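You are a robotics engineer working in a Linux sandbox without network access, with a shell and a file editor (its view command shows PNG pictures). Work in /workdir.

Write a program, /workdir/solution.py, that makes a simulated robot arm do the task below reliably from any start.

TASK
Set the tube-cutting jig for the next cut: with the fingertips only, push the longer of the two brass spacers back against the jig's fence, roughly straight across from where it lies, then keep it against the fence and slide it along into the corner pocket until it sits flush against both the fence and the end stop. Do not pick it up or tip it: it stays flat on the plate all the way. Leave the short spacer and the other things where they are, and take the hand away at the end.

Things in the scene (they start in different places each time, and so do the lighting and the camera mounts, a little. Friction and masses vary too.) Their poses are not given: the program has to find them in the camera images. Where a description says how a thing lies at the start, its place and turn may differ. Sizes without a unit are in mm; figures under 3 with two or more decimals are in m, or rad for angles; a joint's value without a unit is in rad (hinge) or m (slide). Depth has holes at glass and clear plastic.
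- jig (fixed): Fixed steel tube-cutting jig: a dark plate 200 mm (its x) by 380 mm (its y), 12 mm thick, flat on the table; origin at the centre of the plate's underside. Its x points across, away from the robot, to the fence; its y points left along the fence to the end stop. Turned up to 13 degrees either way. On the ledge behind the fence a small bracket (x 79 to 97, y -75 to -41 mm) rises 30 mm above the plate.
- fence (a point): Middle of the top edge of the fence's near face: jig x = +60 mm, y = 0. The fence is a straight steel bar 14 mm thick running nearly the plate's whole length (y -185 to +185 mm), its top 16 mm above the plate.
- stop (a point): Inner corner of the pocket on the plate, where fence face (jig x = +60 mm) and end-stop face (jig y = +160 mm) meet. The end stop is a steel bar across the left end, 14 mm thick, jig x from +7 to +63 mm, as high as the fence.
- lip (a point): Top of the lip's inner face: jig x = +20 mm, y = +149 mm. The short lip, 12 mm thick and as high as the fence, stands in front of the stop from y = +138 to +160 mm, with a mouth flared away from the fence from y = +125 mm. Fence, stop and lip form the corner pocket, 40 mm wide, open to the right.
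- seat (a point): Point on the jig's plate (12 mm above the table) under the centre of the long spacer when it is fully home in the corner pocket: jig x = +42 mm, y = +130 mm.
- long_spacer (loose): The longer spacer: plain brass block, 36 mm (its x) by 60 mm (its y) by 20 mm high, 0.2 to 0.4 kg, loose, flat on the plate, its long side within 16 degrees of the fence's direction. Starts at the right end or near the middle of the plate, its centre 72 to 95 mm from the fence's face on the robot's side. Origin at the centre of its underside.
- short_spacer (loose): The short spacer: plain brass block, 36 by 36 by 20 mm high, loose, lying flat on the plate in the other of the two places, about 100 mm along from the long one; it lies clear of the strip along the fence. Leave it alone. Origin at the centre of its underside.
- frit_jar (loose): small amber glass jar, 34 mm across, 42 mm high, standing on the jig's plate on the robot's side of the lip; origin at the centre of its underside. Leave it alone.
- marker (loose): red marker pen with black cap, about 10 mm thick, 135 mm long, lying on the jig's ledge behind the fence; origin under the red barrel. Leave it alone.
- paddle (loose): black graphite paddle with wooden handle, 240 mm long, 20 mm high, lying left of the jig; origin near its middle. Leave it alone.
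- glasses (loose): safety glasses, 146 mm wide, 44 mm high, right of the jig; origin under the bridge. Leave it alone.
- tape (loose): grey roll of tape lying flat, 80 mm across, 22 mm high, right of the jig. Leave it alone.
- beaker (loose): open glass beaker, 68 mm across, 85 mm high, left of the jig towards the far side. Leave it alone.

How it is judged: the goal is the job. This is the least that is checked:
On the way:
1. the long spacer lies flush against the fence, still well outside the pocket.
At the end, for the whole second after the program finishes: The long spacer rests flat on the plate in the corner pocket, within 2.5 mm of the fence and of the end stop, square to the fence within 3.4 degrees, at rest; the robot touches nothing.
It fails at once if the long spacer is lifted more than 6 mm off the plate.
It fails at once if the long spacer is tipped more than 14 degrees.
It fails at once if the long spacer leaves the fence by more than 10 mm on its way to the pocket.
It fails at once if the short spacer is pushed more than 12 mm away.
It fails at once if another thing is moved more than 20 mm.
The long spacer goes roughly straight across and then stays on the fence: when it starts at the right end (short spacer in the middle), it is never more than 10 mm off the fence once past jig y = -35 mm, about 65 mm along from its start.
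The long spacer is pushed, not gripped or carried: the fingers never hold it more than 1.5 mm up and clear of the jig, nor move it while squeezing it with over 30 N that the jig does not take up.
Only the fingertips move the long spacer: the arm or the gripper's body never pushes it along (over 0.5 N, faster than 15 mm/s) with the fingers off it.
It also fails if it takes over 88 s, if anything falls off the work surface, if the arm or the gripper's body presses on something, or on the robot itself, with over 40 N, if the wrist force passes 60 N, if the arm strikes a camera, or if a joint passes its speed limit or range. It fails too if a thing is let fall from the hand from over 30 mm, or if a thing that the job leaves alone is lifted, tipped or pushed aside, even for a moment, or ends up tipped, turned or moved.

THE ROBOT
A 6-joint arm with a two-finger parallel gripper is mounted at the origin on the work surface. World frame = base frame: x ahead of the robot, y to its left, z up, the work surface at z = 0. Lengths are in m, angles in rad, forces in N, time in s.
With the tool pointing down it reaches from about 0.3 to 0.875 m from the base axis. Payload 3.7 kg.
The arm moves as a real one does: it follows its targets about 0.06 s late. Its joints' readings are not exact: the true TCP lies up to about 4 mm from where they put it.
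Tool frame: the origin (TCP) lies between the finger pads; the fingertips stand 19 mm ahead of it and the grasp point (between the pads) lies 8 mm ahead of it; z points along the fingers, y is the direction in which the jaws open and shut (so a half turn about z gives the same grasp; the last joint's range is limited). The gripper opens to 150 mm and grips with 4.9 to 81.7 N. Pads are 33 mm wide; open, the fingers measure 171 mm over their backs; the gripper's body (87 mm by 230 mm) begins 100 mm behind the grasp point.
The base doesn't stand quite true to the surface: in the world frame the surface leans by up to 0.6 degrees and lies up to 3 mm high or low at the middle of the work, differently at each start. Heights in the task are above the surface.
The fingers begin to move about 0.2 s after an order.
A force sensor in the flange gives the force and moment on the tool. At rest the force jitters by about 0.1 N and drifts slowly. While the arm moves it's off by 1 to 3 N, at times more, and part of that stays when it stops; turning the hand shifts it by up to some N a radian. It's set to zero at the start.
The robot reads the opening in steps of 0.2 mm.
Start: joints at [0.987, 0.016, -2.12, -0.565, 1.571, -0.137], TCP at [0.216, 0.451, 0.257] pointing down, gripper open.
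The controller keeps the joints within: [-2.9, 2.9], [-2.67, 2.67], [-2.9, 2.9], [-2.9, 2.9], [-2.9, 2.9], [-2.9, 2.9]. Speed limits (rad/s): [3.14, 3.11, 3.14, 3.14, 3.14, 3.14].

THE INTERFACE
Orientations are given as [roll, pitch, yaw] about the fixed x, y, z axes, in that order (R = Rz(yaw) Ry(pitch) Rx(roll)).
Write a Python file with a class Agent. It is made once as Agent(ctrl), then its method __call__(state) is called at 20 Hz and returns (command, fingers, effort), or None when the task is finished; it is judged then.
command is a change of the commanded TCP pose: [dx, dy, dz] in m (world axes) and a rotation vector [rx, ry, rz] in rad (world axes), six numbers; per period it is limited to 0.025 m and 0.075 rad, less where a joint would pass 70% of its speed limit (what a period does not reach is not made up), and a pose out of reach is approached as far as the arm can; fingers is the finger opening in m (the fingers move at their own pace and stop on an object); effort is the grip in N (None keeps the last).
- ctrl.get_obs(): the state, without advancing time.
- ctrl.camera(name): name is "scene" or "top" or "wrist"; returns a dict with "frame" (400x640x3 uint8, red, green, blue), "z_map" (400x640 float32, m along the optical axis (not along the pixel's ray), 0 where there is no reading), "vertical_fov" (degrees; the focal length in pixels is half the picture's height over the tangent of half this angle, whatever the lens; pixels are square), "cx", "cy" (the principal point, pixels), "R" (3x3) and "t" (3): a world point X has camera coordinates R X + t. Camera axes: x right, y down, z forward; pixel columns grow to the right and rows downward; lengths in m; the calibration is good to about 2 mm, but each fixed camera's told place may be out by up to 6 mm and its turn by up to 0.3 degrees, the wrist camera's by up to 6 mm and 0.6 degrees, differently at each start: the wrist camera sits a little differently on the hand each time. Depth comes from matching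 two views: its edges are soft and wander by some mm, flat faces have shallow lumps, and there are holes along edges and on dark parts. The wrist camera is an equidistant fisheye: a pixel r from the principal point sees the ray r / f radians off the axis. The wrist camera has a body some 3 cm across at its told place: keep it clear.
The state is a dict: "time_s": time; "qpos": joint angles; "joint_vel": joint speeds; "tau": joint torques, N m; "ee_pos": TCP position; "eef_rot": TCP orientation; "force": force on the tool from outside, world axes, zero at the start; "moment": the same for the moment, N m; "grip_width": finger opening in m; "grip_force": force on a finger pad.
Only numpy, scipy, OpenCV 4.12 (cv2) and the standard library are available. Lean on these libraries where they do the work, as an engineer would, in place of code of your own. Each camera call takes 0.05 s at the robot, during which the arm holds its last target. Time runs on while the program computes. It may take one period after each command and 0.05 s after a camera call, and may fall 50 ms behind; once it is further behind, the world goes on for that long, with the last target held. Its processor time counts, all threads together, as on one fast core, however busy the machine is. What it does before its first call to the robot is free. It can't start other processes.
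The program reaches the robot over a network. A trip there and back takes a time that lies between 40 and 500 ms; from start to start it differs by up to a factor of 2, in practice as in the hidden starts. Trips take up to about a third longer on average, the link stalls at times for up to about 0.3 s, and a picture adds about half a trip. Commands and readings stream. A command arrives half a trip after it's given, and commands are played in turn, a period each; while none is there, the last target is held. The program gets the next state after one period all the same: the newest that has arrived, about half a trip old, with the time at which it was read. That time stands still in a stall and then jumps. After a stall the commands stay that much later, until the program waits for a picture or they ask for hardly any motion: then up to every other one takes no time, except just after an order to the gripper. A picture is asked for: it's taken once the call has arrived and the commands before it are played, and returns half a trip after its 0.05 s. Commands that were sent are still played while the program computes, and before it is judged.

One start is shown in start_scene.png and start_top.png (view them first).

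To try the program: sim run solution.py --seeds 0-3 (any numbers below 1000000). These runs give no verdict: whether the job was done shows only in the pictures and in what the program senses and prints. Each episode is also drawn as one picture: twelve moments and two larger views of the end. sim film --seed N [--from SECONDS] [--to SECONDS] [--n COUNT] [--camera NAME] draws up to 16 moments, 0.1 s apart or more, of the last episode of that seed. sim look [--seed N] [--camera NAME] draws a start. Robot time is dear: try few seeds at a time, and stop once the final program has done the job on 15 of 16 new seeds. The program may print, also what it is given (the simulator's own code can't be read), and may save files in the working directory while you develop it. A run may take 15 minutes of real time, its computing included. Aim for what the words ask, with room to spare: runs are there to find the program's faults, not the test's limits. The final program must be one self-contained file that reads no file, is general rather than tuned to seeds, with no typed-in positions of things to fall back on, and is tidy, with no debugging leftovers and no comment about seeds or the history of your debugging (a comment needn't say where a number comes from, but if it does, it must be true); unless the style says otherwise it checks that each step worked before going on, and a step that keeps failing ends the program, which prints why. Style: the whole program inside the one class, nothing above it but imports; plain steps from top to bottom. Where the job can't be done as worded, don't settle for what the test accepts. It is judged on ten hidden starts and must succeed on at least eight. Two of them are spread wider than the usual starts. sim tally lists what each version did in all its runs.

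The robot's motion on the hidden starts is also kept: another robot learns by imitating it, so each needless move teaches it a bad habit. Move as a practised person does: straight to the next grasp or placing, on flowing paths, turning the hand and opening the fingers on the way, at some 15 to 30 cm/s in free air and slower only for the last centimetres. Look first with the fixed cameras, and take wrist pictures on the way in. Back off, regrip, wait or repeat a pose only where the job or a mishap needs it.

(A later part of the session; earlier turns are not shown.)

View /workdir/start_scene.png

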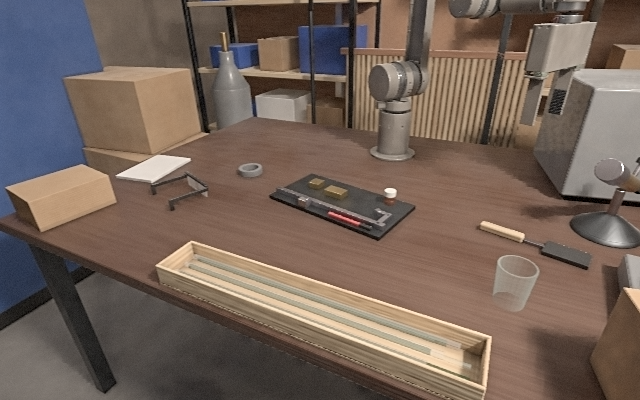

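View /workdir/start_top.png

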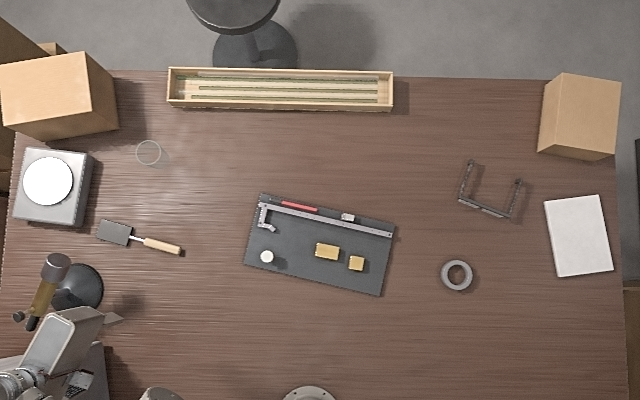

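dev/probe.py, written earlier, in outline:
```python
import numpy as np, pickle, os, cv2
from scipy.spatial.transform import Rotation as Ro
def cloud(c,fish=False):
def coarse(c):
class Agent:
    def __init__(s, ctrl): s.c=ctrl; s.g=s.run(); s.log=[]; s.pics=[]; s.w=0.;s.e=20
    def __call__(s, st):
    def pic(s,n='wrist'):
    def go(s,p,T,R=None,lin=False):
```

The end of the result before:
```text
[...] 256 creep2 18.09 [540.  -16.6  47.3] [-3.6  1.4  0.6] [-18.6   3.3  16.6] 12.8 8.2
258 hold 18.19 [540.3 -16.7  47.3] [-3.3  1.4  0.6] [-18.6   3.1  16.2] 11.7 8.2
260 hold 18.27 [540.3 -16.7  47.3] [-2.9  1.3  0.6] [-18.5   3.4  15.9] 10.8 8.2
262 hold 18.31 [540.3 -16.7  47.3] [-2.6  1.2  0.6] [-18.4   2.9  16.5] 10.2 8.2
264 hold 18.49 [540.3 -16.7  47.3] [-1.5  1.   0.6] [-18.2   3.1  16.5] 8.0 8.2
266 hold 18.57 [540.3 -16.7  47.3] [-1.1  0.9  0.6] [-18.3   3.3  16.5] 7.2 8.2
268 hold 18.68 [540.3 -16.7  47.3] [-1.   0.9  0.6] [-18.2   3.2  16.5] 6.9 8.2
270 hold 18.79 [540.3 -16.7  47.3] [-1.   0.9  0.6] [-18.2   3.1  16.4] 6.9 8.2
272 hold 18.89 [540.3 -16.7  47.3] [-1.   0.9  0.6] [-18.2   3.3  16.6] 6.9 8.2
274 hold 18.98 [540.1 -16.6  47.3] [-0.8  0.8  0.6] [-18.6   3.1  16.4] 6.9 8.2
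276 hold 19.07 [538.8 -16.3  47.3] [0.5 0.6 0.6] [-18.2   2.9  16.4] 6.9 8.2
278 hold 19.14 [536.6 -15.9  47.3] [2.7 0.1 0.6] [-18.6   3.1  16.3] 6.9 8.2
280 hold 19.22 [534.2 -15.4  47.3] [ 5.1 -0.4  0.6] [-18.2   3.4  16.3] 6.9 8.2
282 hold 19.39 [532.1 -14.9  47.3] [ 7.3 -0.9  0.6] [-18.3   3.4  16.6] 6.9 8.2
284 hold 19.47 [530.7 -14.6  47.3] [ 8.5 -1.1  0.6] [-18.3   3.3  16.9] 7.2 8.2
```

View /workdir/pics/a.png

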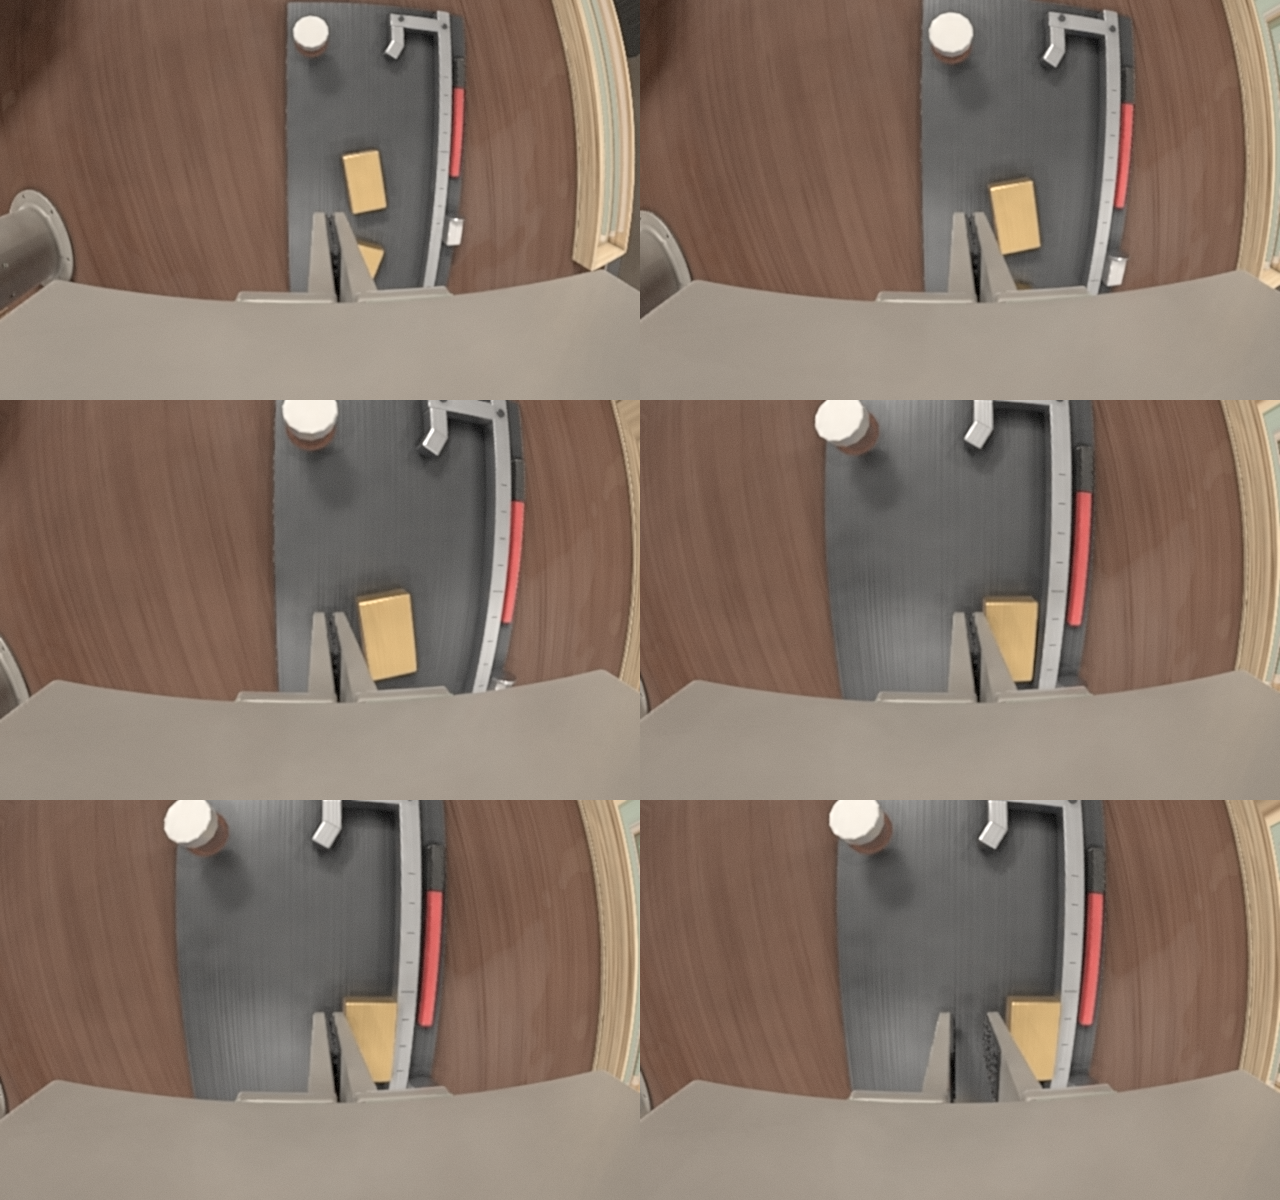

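```bash
cd /workdir; cat > dev/f.py <<'E'
import pickle,sys,numpy as np,cv2
sys.path.insert(0,'dev');from probe import *
np.set_printoptions(precision=2,suppress=True,linewidth=200)
log,pics=pickle.load(open('data/p0.pkl','rb'))
w=[c for c in pics if c['name']=='wrist']
rows=[]
for c in w:
    st=c['st'];Rt=Ro.from_euler('xyz',st['eef_rot']).as_matrix()
    print(st['time_s'],Rt.T@(-c['R'].T@c['t']-st['ee_pos'])*1e3,st['grip_width'])
for c in (w[0],w[1],w[5],w[6]):
    st=c['st'];Rt=Ro.from_euler('xyz',st['eef_rot']).as_matrix()
    m=c['z_map']>0;Q=((cloud(c,1)-st['ee_pos'])@Rt*1e3)[m];col=c['frame'][...,::-1][m]
    if c is w[0]:Q[:,1]-=np.sign(Q[:,1])*65
    k=(abs(Q[:,0])<40)&(abs(Q[:,1])<60)&(Q[:,2]>-60)&(Q[:,2]<50)
    im=np.zeros((440,1280,3),'u1')
    for x0 in(240,640,1040):
        for g in range(-50,51,10):
            cv2.line(im,(x0+g*4,0),(x0+g*4,440),(90,40,0) if g else (0,150,0));cv2.line(im,(0,240+g*4),(1280,240+g*4),(90,40,0) if g else (0,150,0))
    for q,cc in zip(Q[k],col[k]):
        cc=tuple(int(a) for a in cc)
        cv2.circle(im,(int(240+q[1]*4),int(240+q[2]*4)),1,cc)
        cv2.circle(im,(int(640+q[0]*4),int(240+q[2]*4)),1,cc)
        if q[2]>0:cv2.circle(im,(int(1040+q[1]*4),int(240-q[0]*4)),1,cc)
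    rows.append(im)
cv2.imwrite('pics/a.png',np.vstack(rows))
cv2.imwrite('pics/b.png',np.vstack([cv2.resize(c['frame'][180:310,260:440,::-1],None,fx=6,fy=6,interpolation=cv2.INTER_CUBIC) for c in (w[1],w[6])]))
E
python3 dev/f.py
```

View /workdir/pics/a.png

View /workdir/pics/b.png

View /workdir/pics/film_2_0.png

```text
0.925 [  72.3    -7.54 -188.43] 0.149947
4.0167 [  72.71   -8.04 -188.56] 0.000434
5.1167 [  71.77   -7.57 -189.29] 0.000434
6.45 [  72.31   -7.62 -188.79] 0.000434
9.0583 [  72.31   -7.67 -188.45] 0.000434
12.3917 [  72.31   -7.55 -188.42] 0.000434
15.625 [  72.3    -7.56 -188.41] 0.019964
20.125 [  72.31   -7.22 -187.85] 0.019964
```

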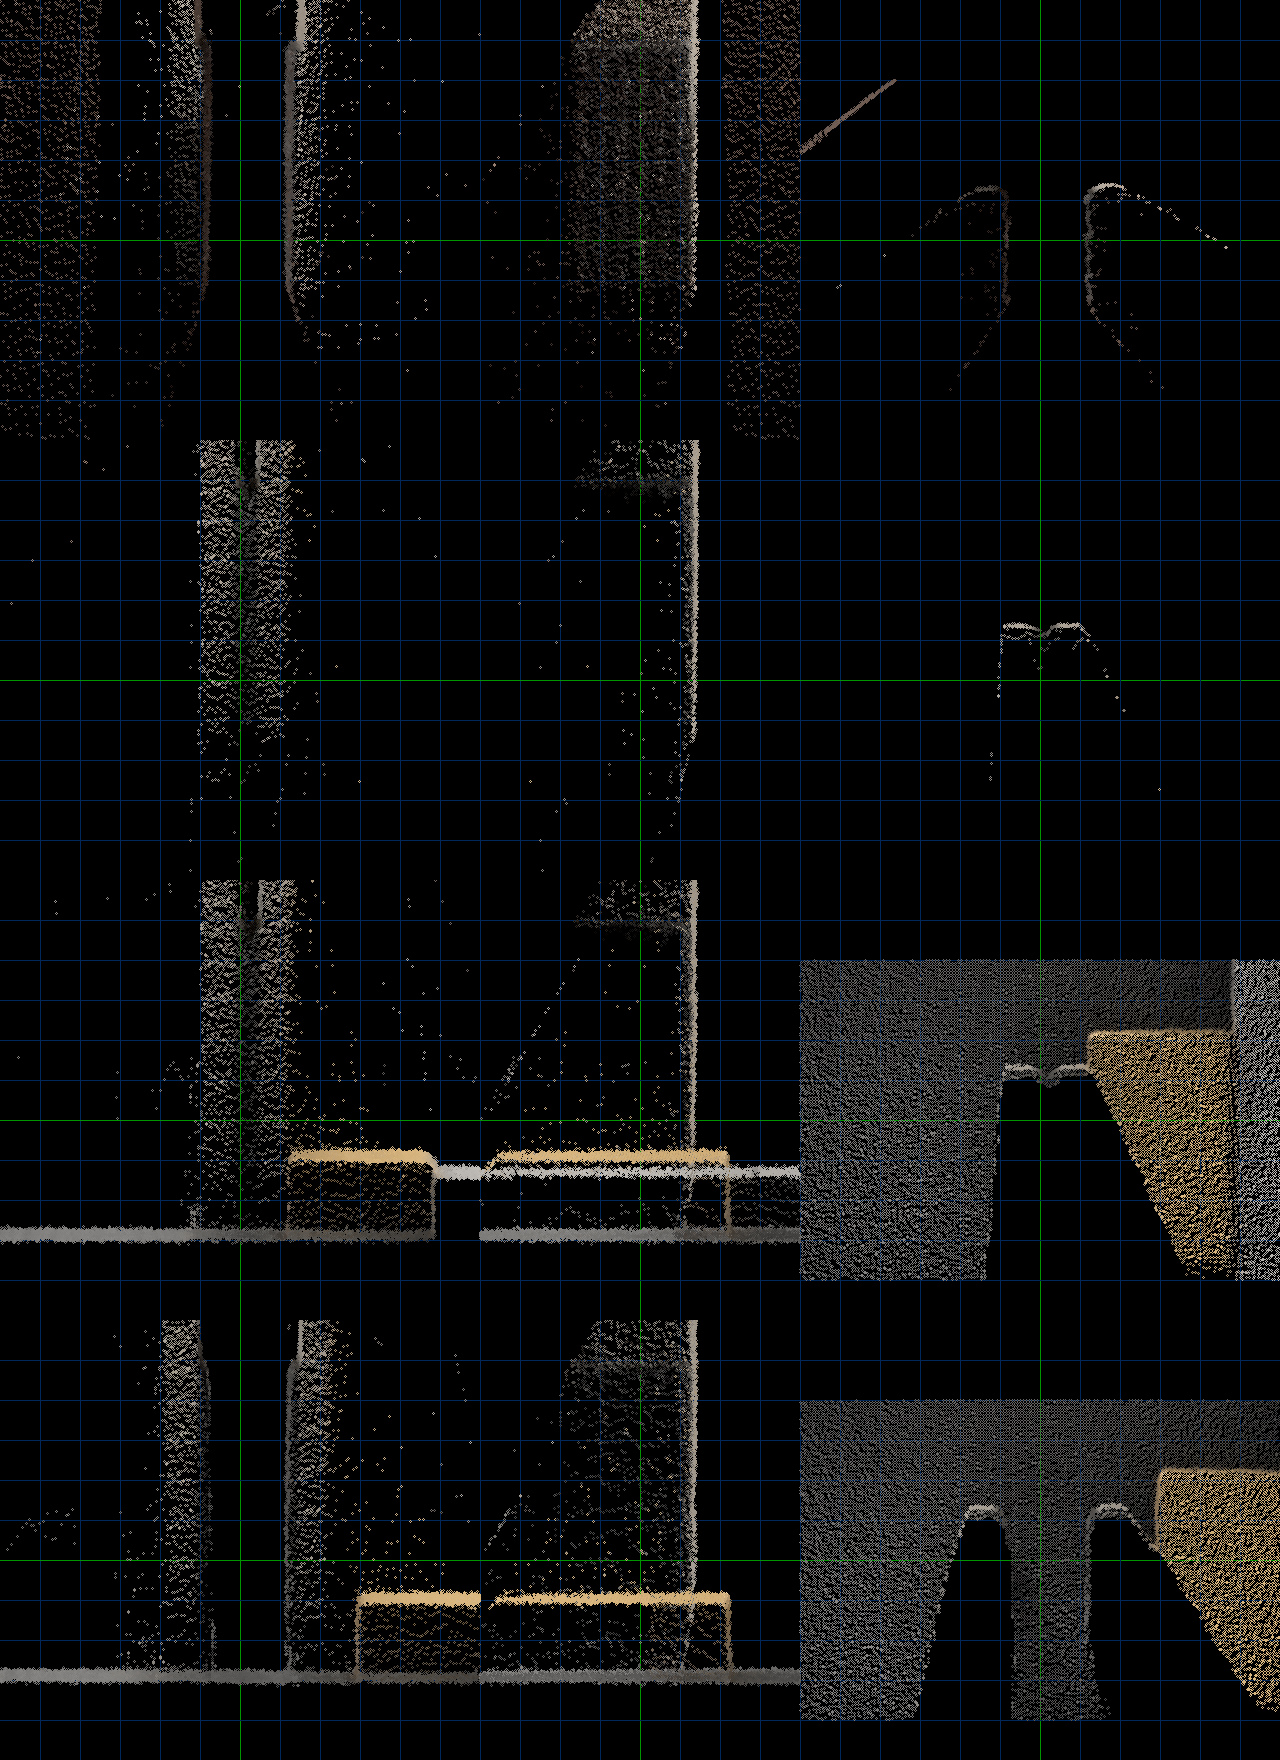

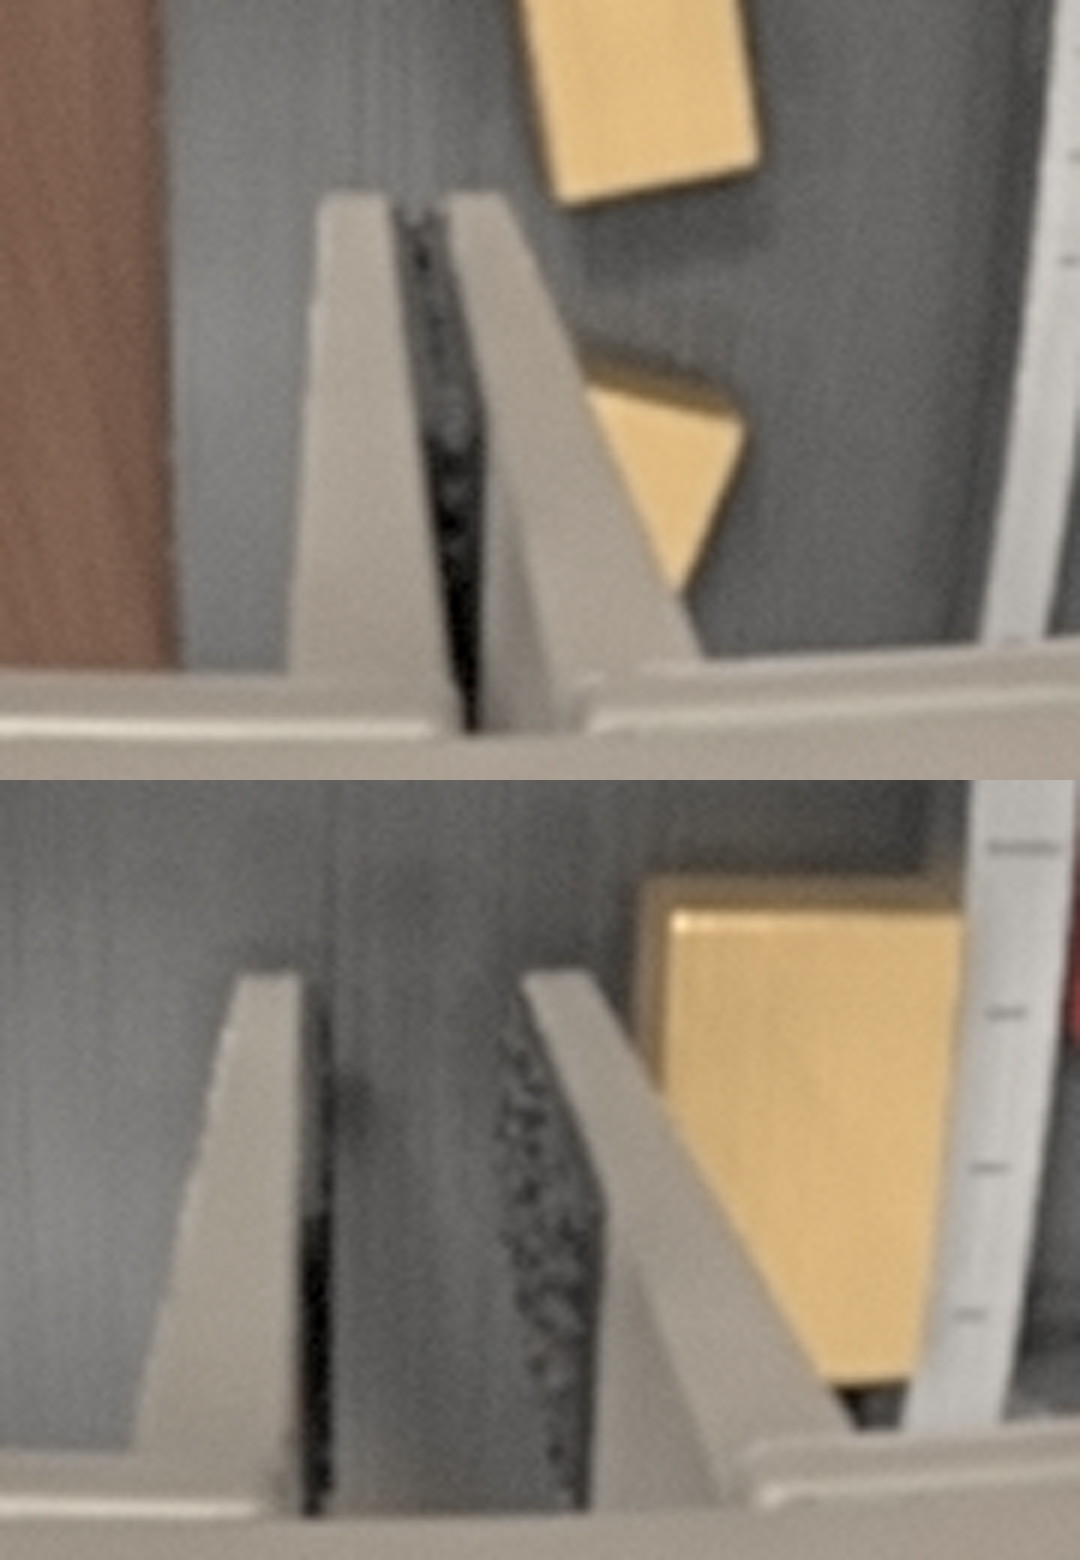

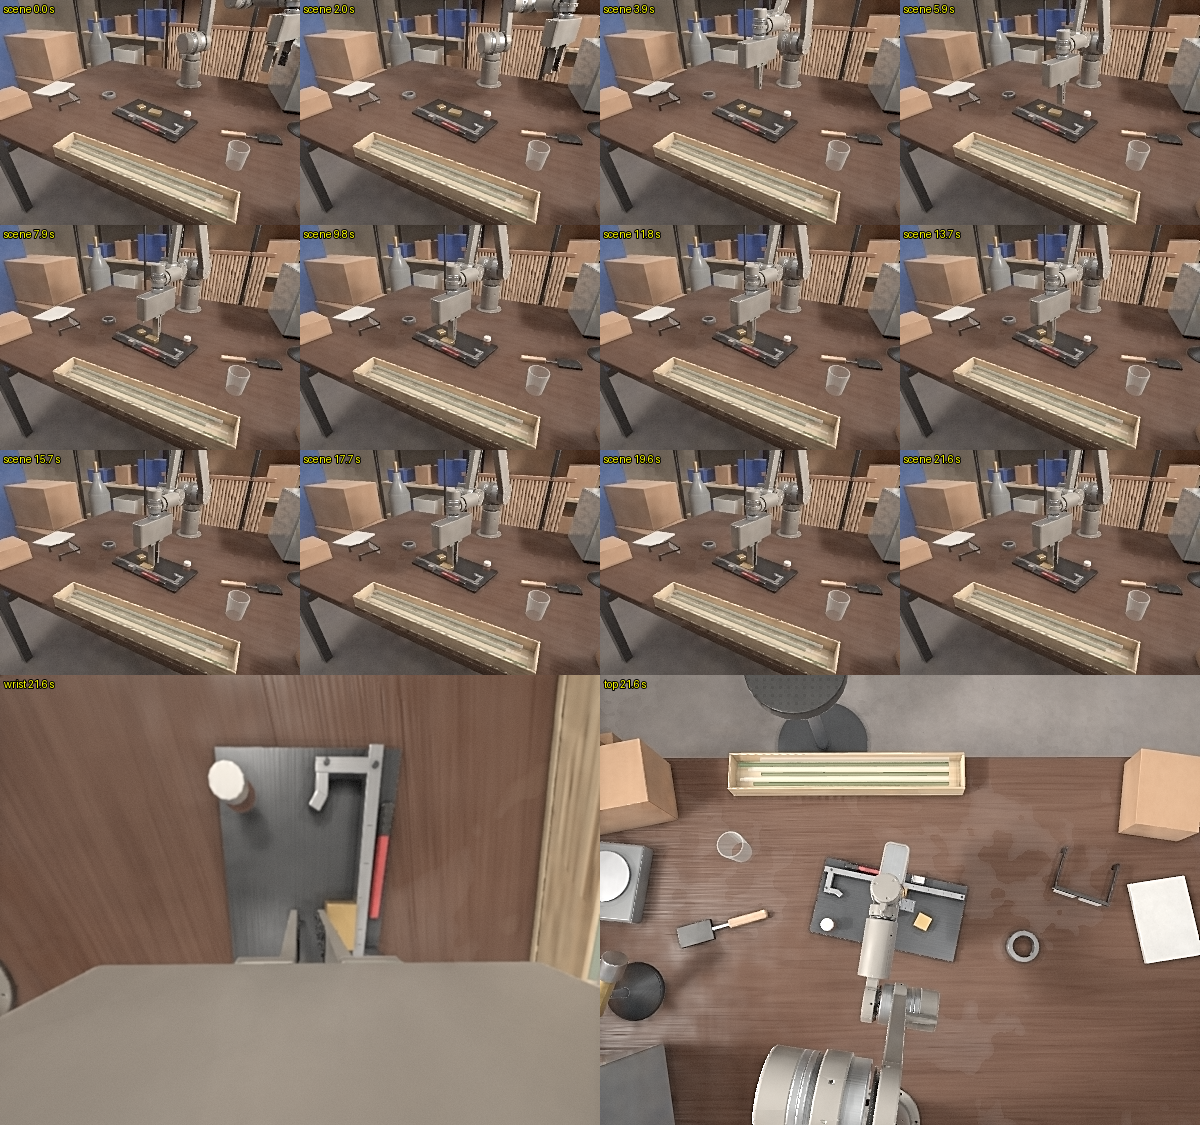

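```bash
cd /workdir; for s in 1 2 3 4 5 6 7 8 9 10 11 12; do sim look --seed $s --camera top; done; ls pics
```

```text
picture: /workdir/pics/look_1.png
picture: /workdir/pics/look_2.png
picture: /workdir/pics/look_3.png
picture: /workdir/pics/look_4.png
picture: /workdir/pics/look_5.png
picture: /workdir/pics/look_6.png
picture: /workdir/pics/look_7.png
picture: /workdir/pics/look_8.png
picture: /workdir/pics/look_9.png
picture: /workdir/pics/look_10.png
picture: /workdir/pics/look_11.png
picture: /workdir/pics/look_12.png
a.png
b.png
film_2_0.png
look_1.png
look_10.png
look_11.png
look_12.png
look_2.png
look_3.png
look_4.png
look_5.png
look_6.png
look_7.png
look_8.png
look_9.png
```

```bash
cd /workdir; python3 -c "
import cv2,numpy as np
I=[cv2.imread('pics/look_%d.png'%i) for i in range(1,13)];print(I[0].shape)
I=[cv2.resize(cv2.resize(i,(640,400))[130:340,180:480],None,fx=1.7,fy=1.7) for i in I]
cv2.imwrite('pics/a.png',np.vstack([np.hstack(I[i:i+3]) for i in(0,3,6,9)]))"
```

View /workdir/pics/a.png

```text
(400, 640, 3)
```

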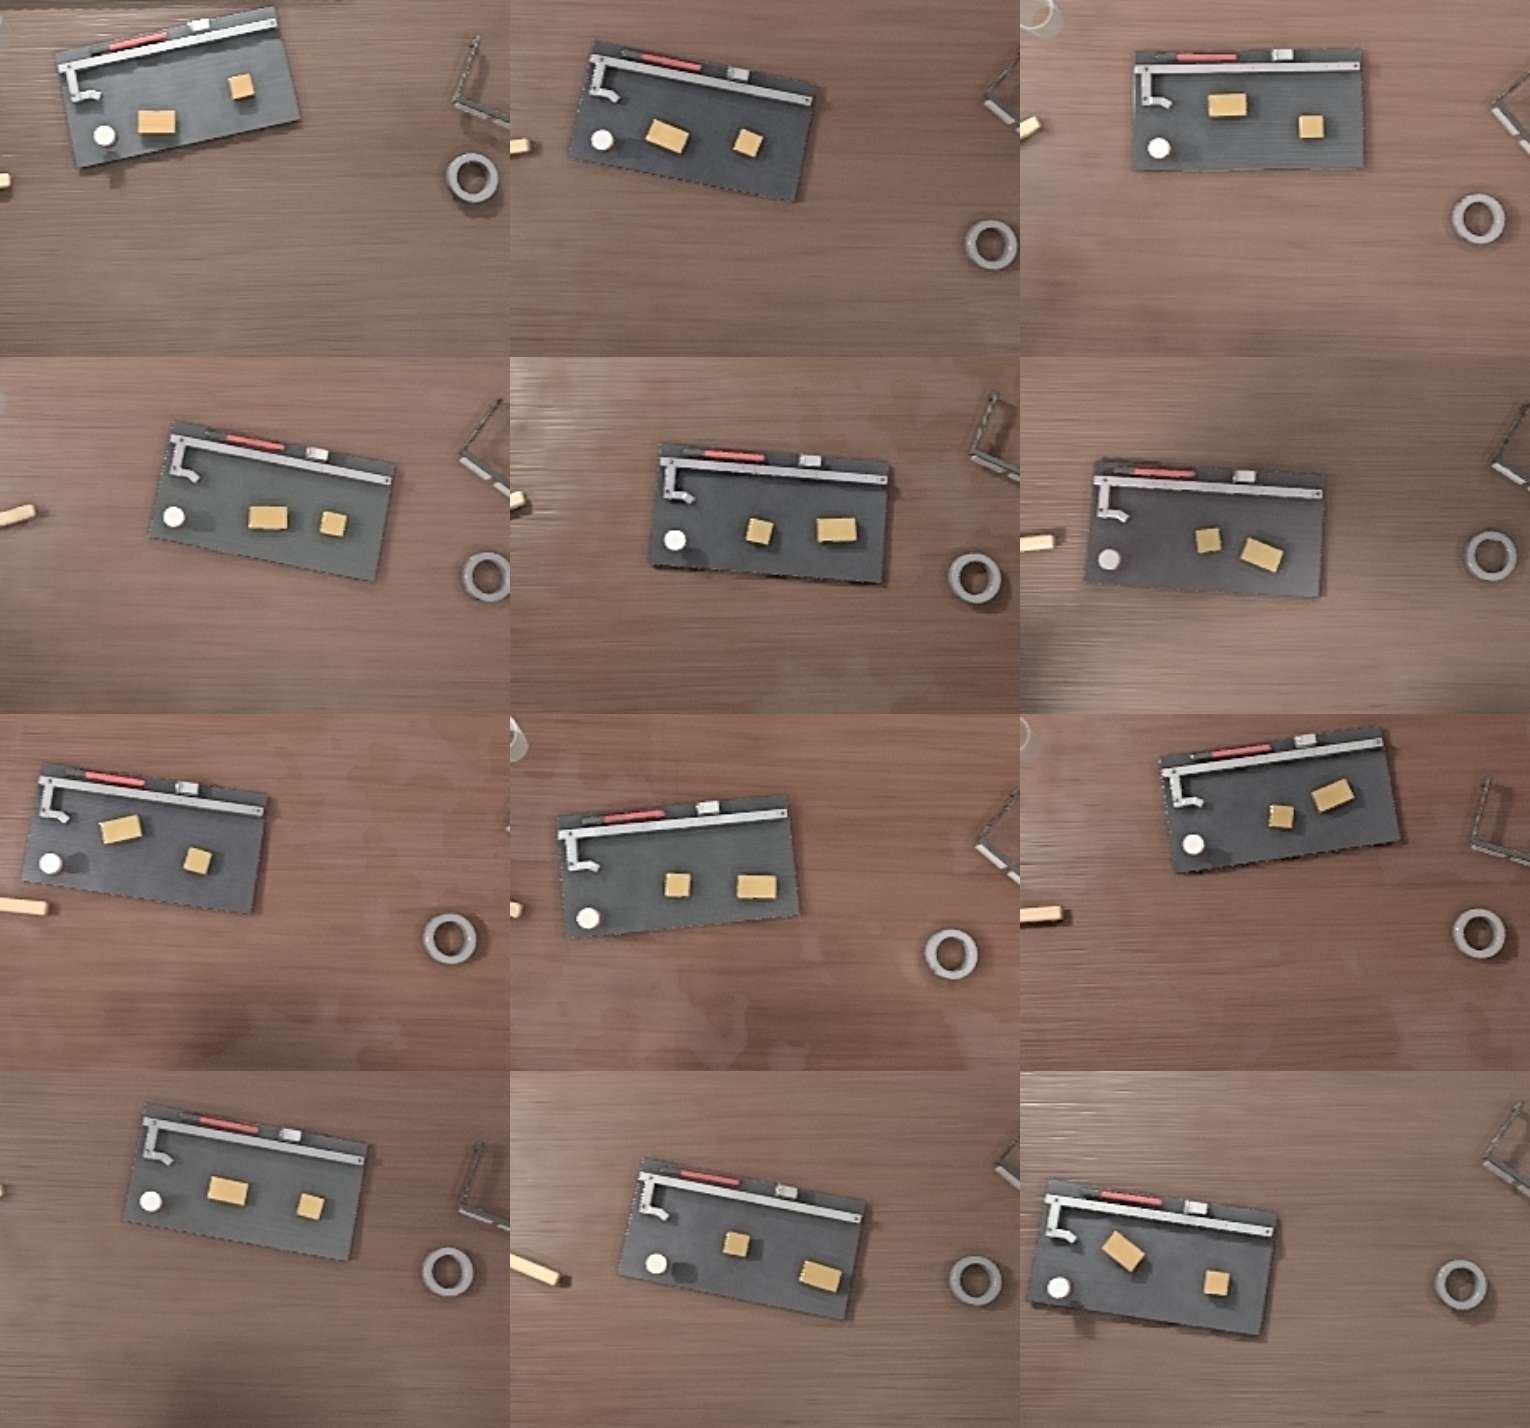

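```bash
cd /workdir; cat > solution.py <<'E'
import cv2
import numpy as np
from scipy.optimize import least_squares
from scipy.spatial.transform import Rotation


class Agent:
    """Pushes the long spacer to the fence, then along the fence into the pocket.

    Both pushes use the back of one fingertip, with the jaws a little open and a weak
    grip. When the spacer meets steel the finger gives way: that limits the force however
    late the readings come, and the smaller opening tells that the spacer has arrived.

    Places are in the jig's frame, in m, with z = 0 on top of the plate. A hand pose is
    (x, y, height of the fingertips, yaw).
    """

    PERIOD = 0.05
    TRIES = 3

    # The jig and the long spacer.
    PLATE_THICKNESS, BAR_HEIGHT = 0.012, 0.016
    FENCE_X, STOP_Y = 0.060, 0.160
    BARS = ((0.060, 0.074, -0.185, 0.185),  # fence, stop and lip: x from, to, y from, to
            (0.007, 0.063, 0.160, 0.174),
            (0.008, 0.020, 0.138, 0.160))
    HALF_WIDTH, HALF_LENGTH, SPACER_HEIGHT = 0.018, 0.030, 0.020
    FLUSH = 0.0015  # the widest gap, as the camera sees it, that counts as flush

    # The hand.
    TIP_AHEAD, FINGER_HALF_WIDTH, FINGER_THICKNESS = 0.019, 0.0165, 0.0105
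    OPENING, EFFORT = 0.026, 6.0
    REACH = OPENING / 2 + FINGER_THICKNESS  # from the tool's axis to the pushing face
    ACROSS, ALONG = np.pi / 2, 0.0  # the hand's yaw for each of the two pushes
    PUSH_HEIGHT, HOP_HEIGHT, LOOK_HEIGHT, AWAY_HEIGHT = 0.008, 0.036, 0.075, 0.120
    STANDOFF, OVERTRAVEL = 0.008, 0.004
    FORCE_LIMIT = 35.0

    def __init__(self, ctrl):
        self.ctrl = ctrl
        self.state = ctrl.get_obs()
        self.position = np.array(self.state["ee_pos"], float)  # commanded TCP pose, world
        self.rotation = Rotation.from_euler("xyz", self.state["eef_rot"])
        self.jig_origin = self.jig_axes = None
        self.camera_error = np.zeros(3)  # of the wrist camera's told place, tool axes
        self.spacer = None  # x, y and turn of the long spacer
        self.short_edge = None  # the short spacer's largest x
        self.steps = self.job()

    def __call__(self, state):
        self.state = state
        command = next(self.steps, None)
        return None if command is None else (command, self.OPENING, self.EFFORT)

    # ------------------------------------------------------------------ the job

    def job(self):
        try:
            self.look_from_top()
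            yield from self.approach()
            yield from self.push_to_fence()
            yield from self.slide_into_pocket()
            print("Done: the long spacer is flush against the fence and the end stop.")
        except RuntimeError as why:
            print(f"Stopped: {why}.")
            if self.jig_origin is not None and self.hand()[2] < self.LOOK_HEIGHT - 0.01:
                yield from self.move(self.leave(self.AWAY_HEIGHT), guarded=False)

    def look_from_top(self):
        """Find the jig and both spacers with the fixed camera."""
        for attempt in range(self.TRIES):
            try:
                picture = self.take_picture("top")
                self.find_jig(picture)
                self.fit_jig(picture)
                self.find_spacer(picture)
                self.find_short_spacer(picture)
                return
            except RuntimeError:
                if attempt == self.TRIES - 1:
                    raise

    def approach(self):
        """Go to above the start of the first push, and measure everything from there."""
        x, y = self.start_of_push()
        above = (x, y, self.LOOK_HEIGHT, self.ACROSS)
        distance = np.linalg.norm(self.hand()[:3] - above[:3])
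        yield from self.move([(above, 0.4 + distance / 0.2, 0.0)])

        top_axes, top_spacer = self.jig_axes, self.spacer
        picture = self.take_picture("wrist", calibrate=True)
        self.find_spacer(picture)
        self.jig_origin = self.jig_origin + top_axes @ [*(self.spacer - top_spacer)[:2], 0]
        self.fit_jig(picture)
        self.find_spacer(picture)

        # The two cameras are askew independently: take the mean of their turns.
        pivot = np.array([*self.spacer[:2], 0])
        mean_axes = Rotation.from_matrix([top_axes, self.jig_axes]).mean().as_matrix()
        self.jig_origin = self.to_world(pivot) - mean_axes @ pivot
        self.jig_axes = mean_axes

    def push_to_fence(self):
        """Come down behind the spacer's long side and push it straight across."""
        end_x = self.FENCE_X - 2 * self.HALF_WIDTH - self.REACH + self.OVERTRAVEL
        for _ in range(self.TRIES):
            x, y = self.start_of_push()
            yield from self.move(self.come_down(x, y, self.ACROSS) + [
                ((end_x, y, self.PUSH_HEIGHT, self.ACROSS), 0.8 + (end_x - x) / 0.1, 0.25)])
            yield from self.press_home()
            if self.fence_gap() < self.FLUSH:
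                return
        raise RuntimeError("the long spacer does not come flush against the fence")

    def slide_into_pocket(self):
        """Hop round to the spacer's end, slide it home, and take the hand away.

        The finger is turned a little towards the fence and closes in on it as it goes:
        the turn steers the spacer's nose, and the friction its tail, against the fence.
        """
        yaw = self.ALONG - np.radians(2)
        grazing_x = self.FENCE_X - self.FINGER_HALF_WIDTH
        end_x = grazing_x - 0.004
        end_y = self.STOP_Y - 2 * self.HALF_LENGTH - self.REACH + self.OVERTRAVEL
        past_short_x = self.short_edge + self.FINGER_HALF_WIDTH + 0.005
        x = np.clip(past_short_x, grazing_x - 0.010, end_x)
        for _ in range(self.TRIES):
            y = self.spacer_corners()[:, 1].min() - self.STANDOFF - self.REACH
            yield from self.move(self.come_down(x, y, yaw) + [
                ((end_x, end_y, self.PUSH_HEIGHT, yaw), 1.0 + (end_y - y) / 0.11, 0.2)])
            yield from self.press_home()
            if max(self.fence_gap(), self.stop_gap()) < self.FLUSH:
                yield from self.move(self.leave(self.AWAY_HEIGHT))
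                return
        raise RuntimeError(f"the long spacer stays {self.fence_gap() * 1e3:.1f} mm off the fence "
                           f"and {self.stop_gap() * 1e3:.1f} mm off the end stop")

    def press_home(self):
        """Make sure that the finger has given way, then measure where the spacer lies."""
        for attempt in range(self.TRIES):
            picture = self.take_picture("wrist")
            if self.finger_give() > 0.0004 or attempt == self.TRIES - 1:
                break
            hand = self.hand()
            yield from self.move([(hand + self.OVERTRAVEL * self.push_direction(hand), 0.4, 0.0)])
        self.fit_jig(picture, keep_turn=True)
        self.find_spacer(picture)

    def finger_give(self):
        return (self.OPENING - self.state["grip_width"]) / 2

    def spacer_corners(self):
        x, y, turn = self.spacer
        corners = np.array([[1, 1], [1, -1], [-1, -1], [-1, 1]]) * [self.HALF_WIDTH, self.HALF_LENGTH]
        return corners @ self.turn_matrix(turn).T + [x, y]

    def fence_gap(self):
        return self.FENCE_X - self.spacer_corners()[:2, 0].min()

    def stop_gap(self):
        return self.STOP_Y - self.spacer_corners()[[0, 3], 1].min()

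    def start_of_push(self):
        """Behind the spacer, between its centre and the middle of its near side."""
        x = self.spacer_corners()[:, 0].min() - self.STANDOFF - self.REACH
        return x, self.spacer[1] - self.HALF_WIDTH / 2 * np.sin(self.spacer[2])

    # ------------------------------------------------------------------ motion

    def hand(self):
        """The commanded hand pose."""
        tool_x = self.jig_axes.T @ self.rotation.apply([1, 0, 0])
        x, y, z = self.to_jig(self.position)
        return np.array([x, y, z - self.TIP_AHEAD, np.arctan2(tool_x[1], tool_x[0])])

    @staticmethod
    def push_direction(hand):
        """Across or along the fence, whichever the jaws are lined up with."""
        return np.array([1.0, 0, 0, 0] if hand[3] > np.pi / 4 else [0, 1.0, 0, 0])

    def leave(self, height):
        """Strokes that take the finger back off the spacer and then up."""
        hand = self.hand()
        back = hand - (self.finger_give() + 0.005) * self.push_direction(hand)
        up = (back[0], back[1], height, back[3])
        return [(back, 0.4, 0.0), (up, 0.35 + (height - back[2]) / 0.2, 0.15)]

    def come_down(self, x, y, yaw):
        """Strokes to the start of a push; from down on the plate they hop over the spacer."""
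        hand = self.hand()
        down = (x, y, self.PUSH_HEIGHT, yaw)
        if hand[2] > self.HOP_HEIGHT:
            return [((x, y, hand[2] - 0.02, yaw), 0.5, 0.0), (down, 0.75, 0.45)]
        over = (x, y, self.HOP_HEIGHT, yaw)
        return self.leave(self.HOP_HEIGHT) + [(over, max(0.9, 1.05 * abs(yaw - hand[3])), 0.2),
                                              (down, 0.55, 0.25)]

    def move(self, strokes, guarded=True):
        """Play smooth strokes (pose, duration, overlap with the one before) as one motion."""
        start = self.hand()
        poses, durations, overlaps = (np.array(column, float) for column in zip(*strokes))
        changes = np.diff([start, *poses], axis=0)
        ends = np.cumsum(durations - overlaps)
        tilt = self.rotation * self.tool_rotation(start[3]).inv()
        ticks = int(np.ceil(ends[-1] / self.PERIOD))
        for tick in range(1, ticks + 1):
            if guarded and np.linalg.norm(self.state["force"]) > self.FORCE_LIMIT:
                raise RuntimeError("the hand has run into something")
            u = np.clip(1 + (tick * self.PERIOD - ends) / durations, 0, 1)
            x, y, z, yaw = start + (u * u * (3 - 2 * u)) @ changes
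            position = self.to_world([x, y, z + self.TIP_AHEAD])
            rotation = tilt ** (1 - tick / ticks) * self.tool_rotation(yaw)
            command = np.r_[position - self.position, (rotation * self.rotation.inv()).as_rotvec()]
            self.position, self.rotation = position, rotation
            yield command

    def tool_rotation(self, yaw):
        return Rotation.from_matrix(self.jig_axes) * Rotation.from_euler("xyz", [np.pi, 0, yaw])

    # ------------------------------------------------------------------ geometry

    def to_world(self, points):
        return np.asarray(points) @ self.jig_axes.T + self.jig_origin

    def to_jig(self, points):
        return (points - self.jig_origin) @ self.jig_axes

    @staticmethod
    def turn_matrix(angle):
        return np.array([[np.cos(angle), -np.sin(angle)], [np.sin(angle), np.cos(angle)]])

    @staticmethod
    def fit_plane(points, tolerances):
        """a, b, c of the level-ish plane z = a x + b y + c on which most points lie."""
        if len(points) < 200:
            raise RuntimeError("too little of the surface is in view")
        terms = np.c_[points[:, :2], np.ones(len(points))]
        plane = np.array([0, 0, np.median(points[:, 2])])
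        for tolerance in tolerances:
            near = np.abs(points[:, 2] - terms @ plane) < tolerance
            plane = np.linalg.lstsq(terms[near], points[near, 2], rcond=None)[0]
        return plane

    @staticmethod
    def plane_rotation(plane, yaw):
        return (Rotation.from_rotvec([plane[1], -plane[0], 0]) * Rotation.from_euler("z", yaw)).as_matrix()

    # ------------------------------------------------------------------ pictures

    def take_picture(self, name, calibrate=False):
        """A picture, taken once all commands are played; brings the state up to date."""
        picture = dict(self.ctrl.camera(name))
        self.state = self.ctrl.get_obs()
        picture["fisheye"] = name == "wrist"
        picture["f"] = picture["z_map"].shape[0] / 2 / np.tan(np.radians(picture["vertical_fov"]) / 2)
        picture["colour"] = picture["frame"].astype(np.float32)
        if name == "wrist":
            tool_axes = Rotation.from_euler("xyz", self.state["eef_rot"]).as_matrix()
            if calibrate:
                self.camera_error = self.measure_fingertips(picture, tool_axes)
            picture["t"] = picture["t"] + picture["R"] @ tool_axes @ self.camera_error
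        return picture

    @staticmethod
    def cloud(picture, step=1):
        """World points of every step-th pixel that has a depth."""
        rows, columns = (step * index for index in np.nonzero(picture["z_map"][::step, ::step]))
        rays = np.c_[columns - picture["cx"], rows - picture["cy"]] / picture["f"]
        if picture["fisheye"]:
            angle = np.maximum(np.hypot(*rays.T), 1e-9)
            rays *= (np.tan(angle) / angle)[:, None]
        points = np.c_[rays, np.ones(len(rays))] * picture["z_map"][rows, columns, None]
        return (points - picture["t"]) @ picture["R"]

    @staticmethod
    def sample(picture, points):
        """For a 2-D array of world points: the colour seen there, and how far the seen
        surface lies behind each (NaN without a depth, -1 outside the picture)."""
        x, y, z = np.moveaxis(points @ picture["R"].T + picture["t"], -1, 0)
        radius = np.maximum(np.hypot(x, y), 1e-9)
        scale = picture["f"] * (np.arctan2(radius, z) / radius if picture["fisheye"] else 1 / z)
        u, v = np.float32(picture["cx"] + scale * x), np.float32(picture["cy"] + scale * y)
        colour = cv2.remap(picture["colour"], u, v, cv2.INTER_LINEAR)
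        depth = cv2.remap(picture["z_map"], u, v, cv2.INTER_NEAREST, borderValue=-1)
        return colour, np.select([depth < 0, depth == 0], [-1, np.nan], depth - z)

    def measure_fingertips(self, picture, tool_axes):
        """Where the wrist camera sees the fingertips, less where they are, in tool axes."""
        tcp = self.state["ee_pos"]
        points = (self.cloud(picture, 2) - tcp) @ tool_axes
        points = points[(np.abs(points - [0.015, 0, -0.02]) < [0.015, 0.04, 0.02]).all(axis=1)]
        if len(points) < 50:
            raise RuntimeError("the wrist camera does not see the fingers")
        face_x = np.percentile(points[:, 0], 70)
        face = points[np.abs(points[:, 0] - face_x) < 0.001]
        sides = [np.median(face[sign * face[:, 1] > 0, 1]) for sign in (-1, 1)]

        # Follow each finger's narrow face down to where its colour ends.
        z = np.arange(0.0, 0.034, 0.0005)
        lines = np.stack(np.broadcast_arrays(face_x, np.array(sides)[:, None], z), axis=-1)
        colour, _ = self.sample(picture, lines @ tool_axes.T + tcp)
        change = np.linalg.norm(colour - colour[:, :12].mean(axis=1, keepdims=True), axis=-1)
        tips = [z[np.argmax(line > line.max() / 2)] for line in change]
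        error = np.array([face_x - self.FINGER_HALF_WIDTH, np.mean(sides), np.mean(tips) - self.TIP_AHEAD])
        return np.clip(error, -0.006, 0.006)

    def find_jig(self, picture):
        """Match the jig's relief with a height map of the table in front of the robot."""
        cell, corner, shape = 0.004, np.array([0.15, -0.5]), (175, 250)
        points = self.cloud(picture)
        cells = np.floor((points[:, :2] - corner) / cell).astype(int)
        inside = ((cells >= 0) & (cells < shape)).all(axis=1)
        points, cells = points[inside], np.ravel_multi_index(cells[inside].T, shape)
        table = self.fit_plane(points[::5], (0.012, 0.006, 0.004))
        height = np.clip(points[:, 2] - points[:, :2] @ table[:2] - table[2], -0.005, 0.035)
        total, count = (np.bincount(cells, weights, np.prod(shape)) for weights in (height, None))
        heights = np.float32(total / np.maximum(count, 1)).reshape(shape)

        half = np.array([42, 58])
        grid = np.dstack(np.mgrid[-half[0]:half[0] + 1, -half[1]:half[1] + 1]) * cell
        matches = []
        for yaw in np.radians(np.arange(-27, 28, 1.5)):
            x, y = np.moveaxis(grid @ self.turn_matrix(yaw), -1, 0)
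            relief = self.PLATE_THICKNESS * ((np.abs(x) < 0.1) & (np.abs(y) < 0.19))
            for x0, x1, y0, y1 in self.BARS:
                relief[(x > x0) & (x < x1) & (y > y0) & (y < y1)] = self.PLATE_THICKNESS + self.BAR_HEIGHT
            _, score, _, at = cv2.minMaxLoc(cv2.matchTemplate(heights, np.float32(relief), cv2.TM_CCOEFF_NORMED))
            matches.append((score, yaw, at[::-1]))
        score, yaw, at = max(matches)
        if score < 0.6:
            raise RuntimeError("the jig is not to be seen")
        centre = corner + (at + half + 0.5) * cell
        self.jig_origin = np.r_[centre, centre @ table[:2] + table[2] + self.PLATE_THICKNESS]
        self.jig_axes = self.plane_rotation(table, yaw)

    def fit_jig(self, picture, keep_turn=False):
        """Refine the jig's frame: the plate from depth, the rest from the steel bars' edges."""
        old_axes = self.jig_axes
        points = self.to_jig(self.cloud(picture, 3))
        plate = points[(np.abs(points - [-0.015, 0, 0]) < [0.065, 0.175, 0.02]).all(axis=1)]
        plane = self.fit_plane(plate, (0.008, 0.004, 0.003))
        self.jig_origin = self.to_world([0, 0, plane[2]])
        self.jig_axes = self.jig_axes @ self.plane_rotation(plane, 0)
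        x, y, yaw = self.fit_edges(picture, self.BARS, self.BAR_HEIGHT, [0, 0, 1], np.zeros(3), "fence")
        self.jig_origin = self.to_world([x, y, 0])
        self.jig_axes = self.jig_axes @ Rotation.from_euler("z", yaw).as_matrix()

    def brass_map(self, picture):
        """The plate in cells: +1 on a spacer's top, 0 where the view is blocked, else -1."""
        grid = np.dstack(np.meshgrid(np.arange(-0.12, 0.075, 0.002), np.arange(-0.21, 0.19, 0.002), indexing="ij"))
        tops = np.dstack([grid, np.full(grid.shape[:2], self.SPACER_HEIGHT)])
        colour, behind = self.sample(picture, self.to_world(tops))
        brass = (colour[..., 0] > 1.25 * colour[..., 2]) & ~(behind > 0.011)
        return grid, np.float32(np.select([behind < -0.015, brass], [0, 1], -1))

    def find_spacer(self, picture):
        """Match the long spacer's outline with the brass on the plate, then fit its edges."""
        grid, brass = self.brass_map(picture)
        half = np.array([self.HALF_WIDTH, self.HALF_LENGTH])
        window = grid[:37, :37] - grid[18, 18]
        matches = []
        for turn in np.radians(np.arange(-48, 49, 4)):
            shape = np.clip((half - np.abs(window @ self.turn_matrix(turn))) / 0.002 + 0.5, 0, 1).prod(axis=-1)
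            _, score, _, at = cv2.minMaxLoc(cv2.filter2D(brass, -1, shape / shape.sum()))
            matches.append((score, turn, at[::-1]))
        score, turn, at = max(matches)
        if score < 0.4:
            raise RuntimeError("the long spacer is not to be seen")
        outline = [(-half[0], half[0], -half[1], half[1])]
        self.spacer = self.fit_edges(picture, outline, self.SPACER_HEIGHT, [1, 0, -1],
                                     np.r_[grid[at], turn], "long spacer")

    def find_short_spacer(self, picture):
        """See how near to the fence the other piece of brass comes."""
        grid, brass = self.brass_map(picture)
        solid = cv2.morphologyEx(np.uint8(brass > 0), cv2.MORPH_OPEN, np.ones((3, 3), np.uint8))
        cells = grid[solid > 0]
        local = (cells - self.spacer[:2]) @ self.turn_matrix(self.spacer[2])
        other = (np.abs(local) > [self.HALF_WIDTH + 0.006, self.HALF_LENGTH + 0.006]).any(axis=1)
        if other.sum() < 100:
            raise RuntimeError("the short spacer is not to be seen")
        self.short_edge = cells[other, 0].max()

    def fit_edges(self, picture, rectangles, height, channels, pose, name):
        """Refine the pose (x, y, turn) of level rectangles that are brighter than what is
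        round them in the given mix of red, green and blue."""
        points, normals = [], []
        for x0, x1, y0, y1 in rectangles:
            corners = np.array([[x0, y0], [x1, y0], [x1, y1], [x0, y1]])
            for a, b in zip(corners, np.roll(corners, -1, axis=0)):
                length = np.linalg.norm(b - a)
                for along in np.arange(0.004, length - 0.003, 0.002):
                    points.append(a + (b - a) * along / length)
                    normals.append(np.array([b[1] - a[1], a[0] - b[0]]) / length)
        points, normals = np.array(points), np.array(normals)

        for search in (0.008, 0.004):
            turn = self.turn_matrix(pose[2])
            arms, outward = points @ turn.T, normals @ turn.T
            offsets = np.linspace(-search, search, 65)
            probes = (pose[:2] + arms)[:, None] + offsets[:, None] * outward[:, None]
            colour, behind = self.sample(picture, self.to_world(np.dstack([probes, np.full(probes.shape[:2], height)])))
            fall = -np.gradient(cv2.GaussianBlur(colour @ np.float32(channels), (9, 1), 2), offsets * 1e3, axis=1)
            strength = fall.max(axis=1)
            seen = ~(behind < -0.012).any(axis=1)
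            if seen.sum() < 12:
                raise RuntimeError(f"the edges of the {name} are hidden")
            seen &= strength > 0.4 * np.median(strength[seen])
            found = offsets[fall.argmax(axis=1)][seen]
            slopes = np.c_[outward, arms[:, 0] * outward[:, 1] - arms[:, 1] * outward[:, 0]][seen]
            # The second term holds still whatever the visible edges leave open.
            fit = least_squares(lambda d: np.r_[slopes @ d - found, d * [0.2, 0.2, 0.005]] * 1e3,
                                np.zeros(3), loss="soft_l1", f_scale=0.5, x_scale="jac")
            pose = pose + fit.x
        if np.median(np.abs(fit.fun)) > 1.5:
            raise RuntimeError(f"the edges of the {name} do not fit")
        return pose
E
python3 - <<'E'
import re
s=open('/workdir/solution.py').read()
s=s.replace("self.fit_jig(picture, keep_turn=True)\n        self.find_spacer(picture)\n","self.measure(picture)\n")
s=s.replace("def fit_jig(self, picture, keep_turn=False):","def fit_jig(self, picture):").replace("        old_axes = self.jig_axes\n","")
a=s.index("        top_axes, top_spacer =");b=s.index("    def push_to_fence")
s=s[:a]+'''        # The cameras disagree by some mm: line them up on the spacer before fitting edges.
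        seen_from_top = self.spacer
        picture = self.take_picture("wrist", calibrate=True)
        self.find_spacer(picture)
        self.jig_origin = self.to_world([*(self.spacer - seen_from_top)[:2], 0])
        self.measure(picture)

'''+s[b:]
s=s.replace("    def finger_give(self):",'''    def measure(self, picture):
        """Update the jig and the spacer from a wrist picture."""
        self.fit_jig(picture)
        self.find_spacer(picture)
        # The two cameras are askew independently: take the mean of their turns.
        pivot = np.array([*self.spacer[:2], 0])
        mean_axes = Rotation.from_matrix([self.top_axes, self.jig_axes]).mean().as_matrix()
        self.jig_origin = self.to_world(pivot) - mean_axes @ pivot
        self.jig_axes = mean_axes

    def finger_give(self):''')
s=s.replace("                self.find_short_spacer(picture)\n","                self.find_short_spacer(picture)\n                self.top_axes = self.jig_axes\n")
s=s.replace("        self.camera_error = np.zeros","        self.top_axes = None  # the jig's axes as the top camera sees them\n        self.camera_error = np.zeros")
open('/workdir/solution.py','w').write(s)
E
cat > dev/off.py <<'E'
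import pickle,sys,time,numpy as np
sys.path.insert(0,'.');from solution import *
np.set_printoptions(precision=2,suppress=True,linewidth=200)
log,pics=pickle.load(open('data/p0.pkl','rb'))
class C:
    cur=pics[0]
    def get_obs(s):return s.cur['st']
    def camera(s,n):return s.cur
c=C();a=Agent(c)
def show(t):print(t,'%.3fs'%(time.process_time()-t0),a.jig_origin*1e3,Rotation.from_matrix(a.jig_axes).as_euler('xyz',degrees=True),a.spacer*[1e3,1e3,57.3],a.short_edge,a.fence_gap()*1e3,a.camera_error*1e3)
t0=time.process_time();a.look_from_top();show('top')
for i in (2,3,4,5,6,9,10):
    c.cur=pics[i];t0=time.process_time();p=a.take_picture('wrist',calibrate=True)
    if i==2:
        s=a.spacer;a.find_spacer(p);a.jig_origin=a.to_world([*(a.spacer-s)[:2],0])
    a.fit_jig(p);a.find_spacer(p);show(i)
E
python3 dev/off.py; python3 -c "import scipy;print(scipy.__version__)"
```

```text
top 0.420s [533.88  -8.39  16.03] [  0.26   0.16 -12.4 ] [-18.59  -3.86  10.81] 0.002000000000000113 66.53796212842403 [0. 0. 0.]
2 0.119s [529.44 -11.7   15.88] [  0.26   0.38 -12.33] [-18.97  -3.62  11.26] 0.002000000000000113 67.17246298397335 [-2.74  0.92 -2.25]
3 0.051s [530.04 -10.93  14.47] [  0.27   0.39 -12.34] [-18.83  -3.76  11.86] 0.002000000000000113 67.37817363214606 [-3.43  0.99 -3.75]
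4 0.052s [529.97 -11.74  15.54] [  0.3    0.39 -12.31] [-18.83  -3.51  11.33] 0.002000000000000113 67.0716749331882 [-2.98  1.31 -2.75]
5 0.054s [528.37 -19.44  16.37] [  0.27   0.36 -12.3 ] [34.59  1.59  0.61] 0.002000000000000113 7.732115687405991 [-3.01  1.39 -2.5 ]
6 0.053s [530.11 -11.68  16.69] [  0.29   0.36 -12.27] [41.46 -6.49 -0.27] 0.002000000000000113 0.6878549109478188 [-3.02  1.41 -2.25]
9 0.053s [528.29 -19.34  16.51] [  0.28   0.36 -12.25] [41.26  1.6  -0.27] 0.002000000000000113 0.8822758874148101 [-3.16  1.55 -2.25]
10 0.051s [529.69 -11.48  17.34] [  0.27   0.36 -12.26] [41.33 -6.39 -0.28] 0.002000000000000113 0.8220378143496271 [-3.17  1.89 -1.5 ]
1.16.1
```

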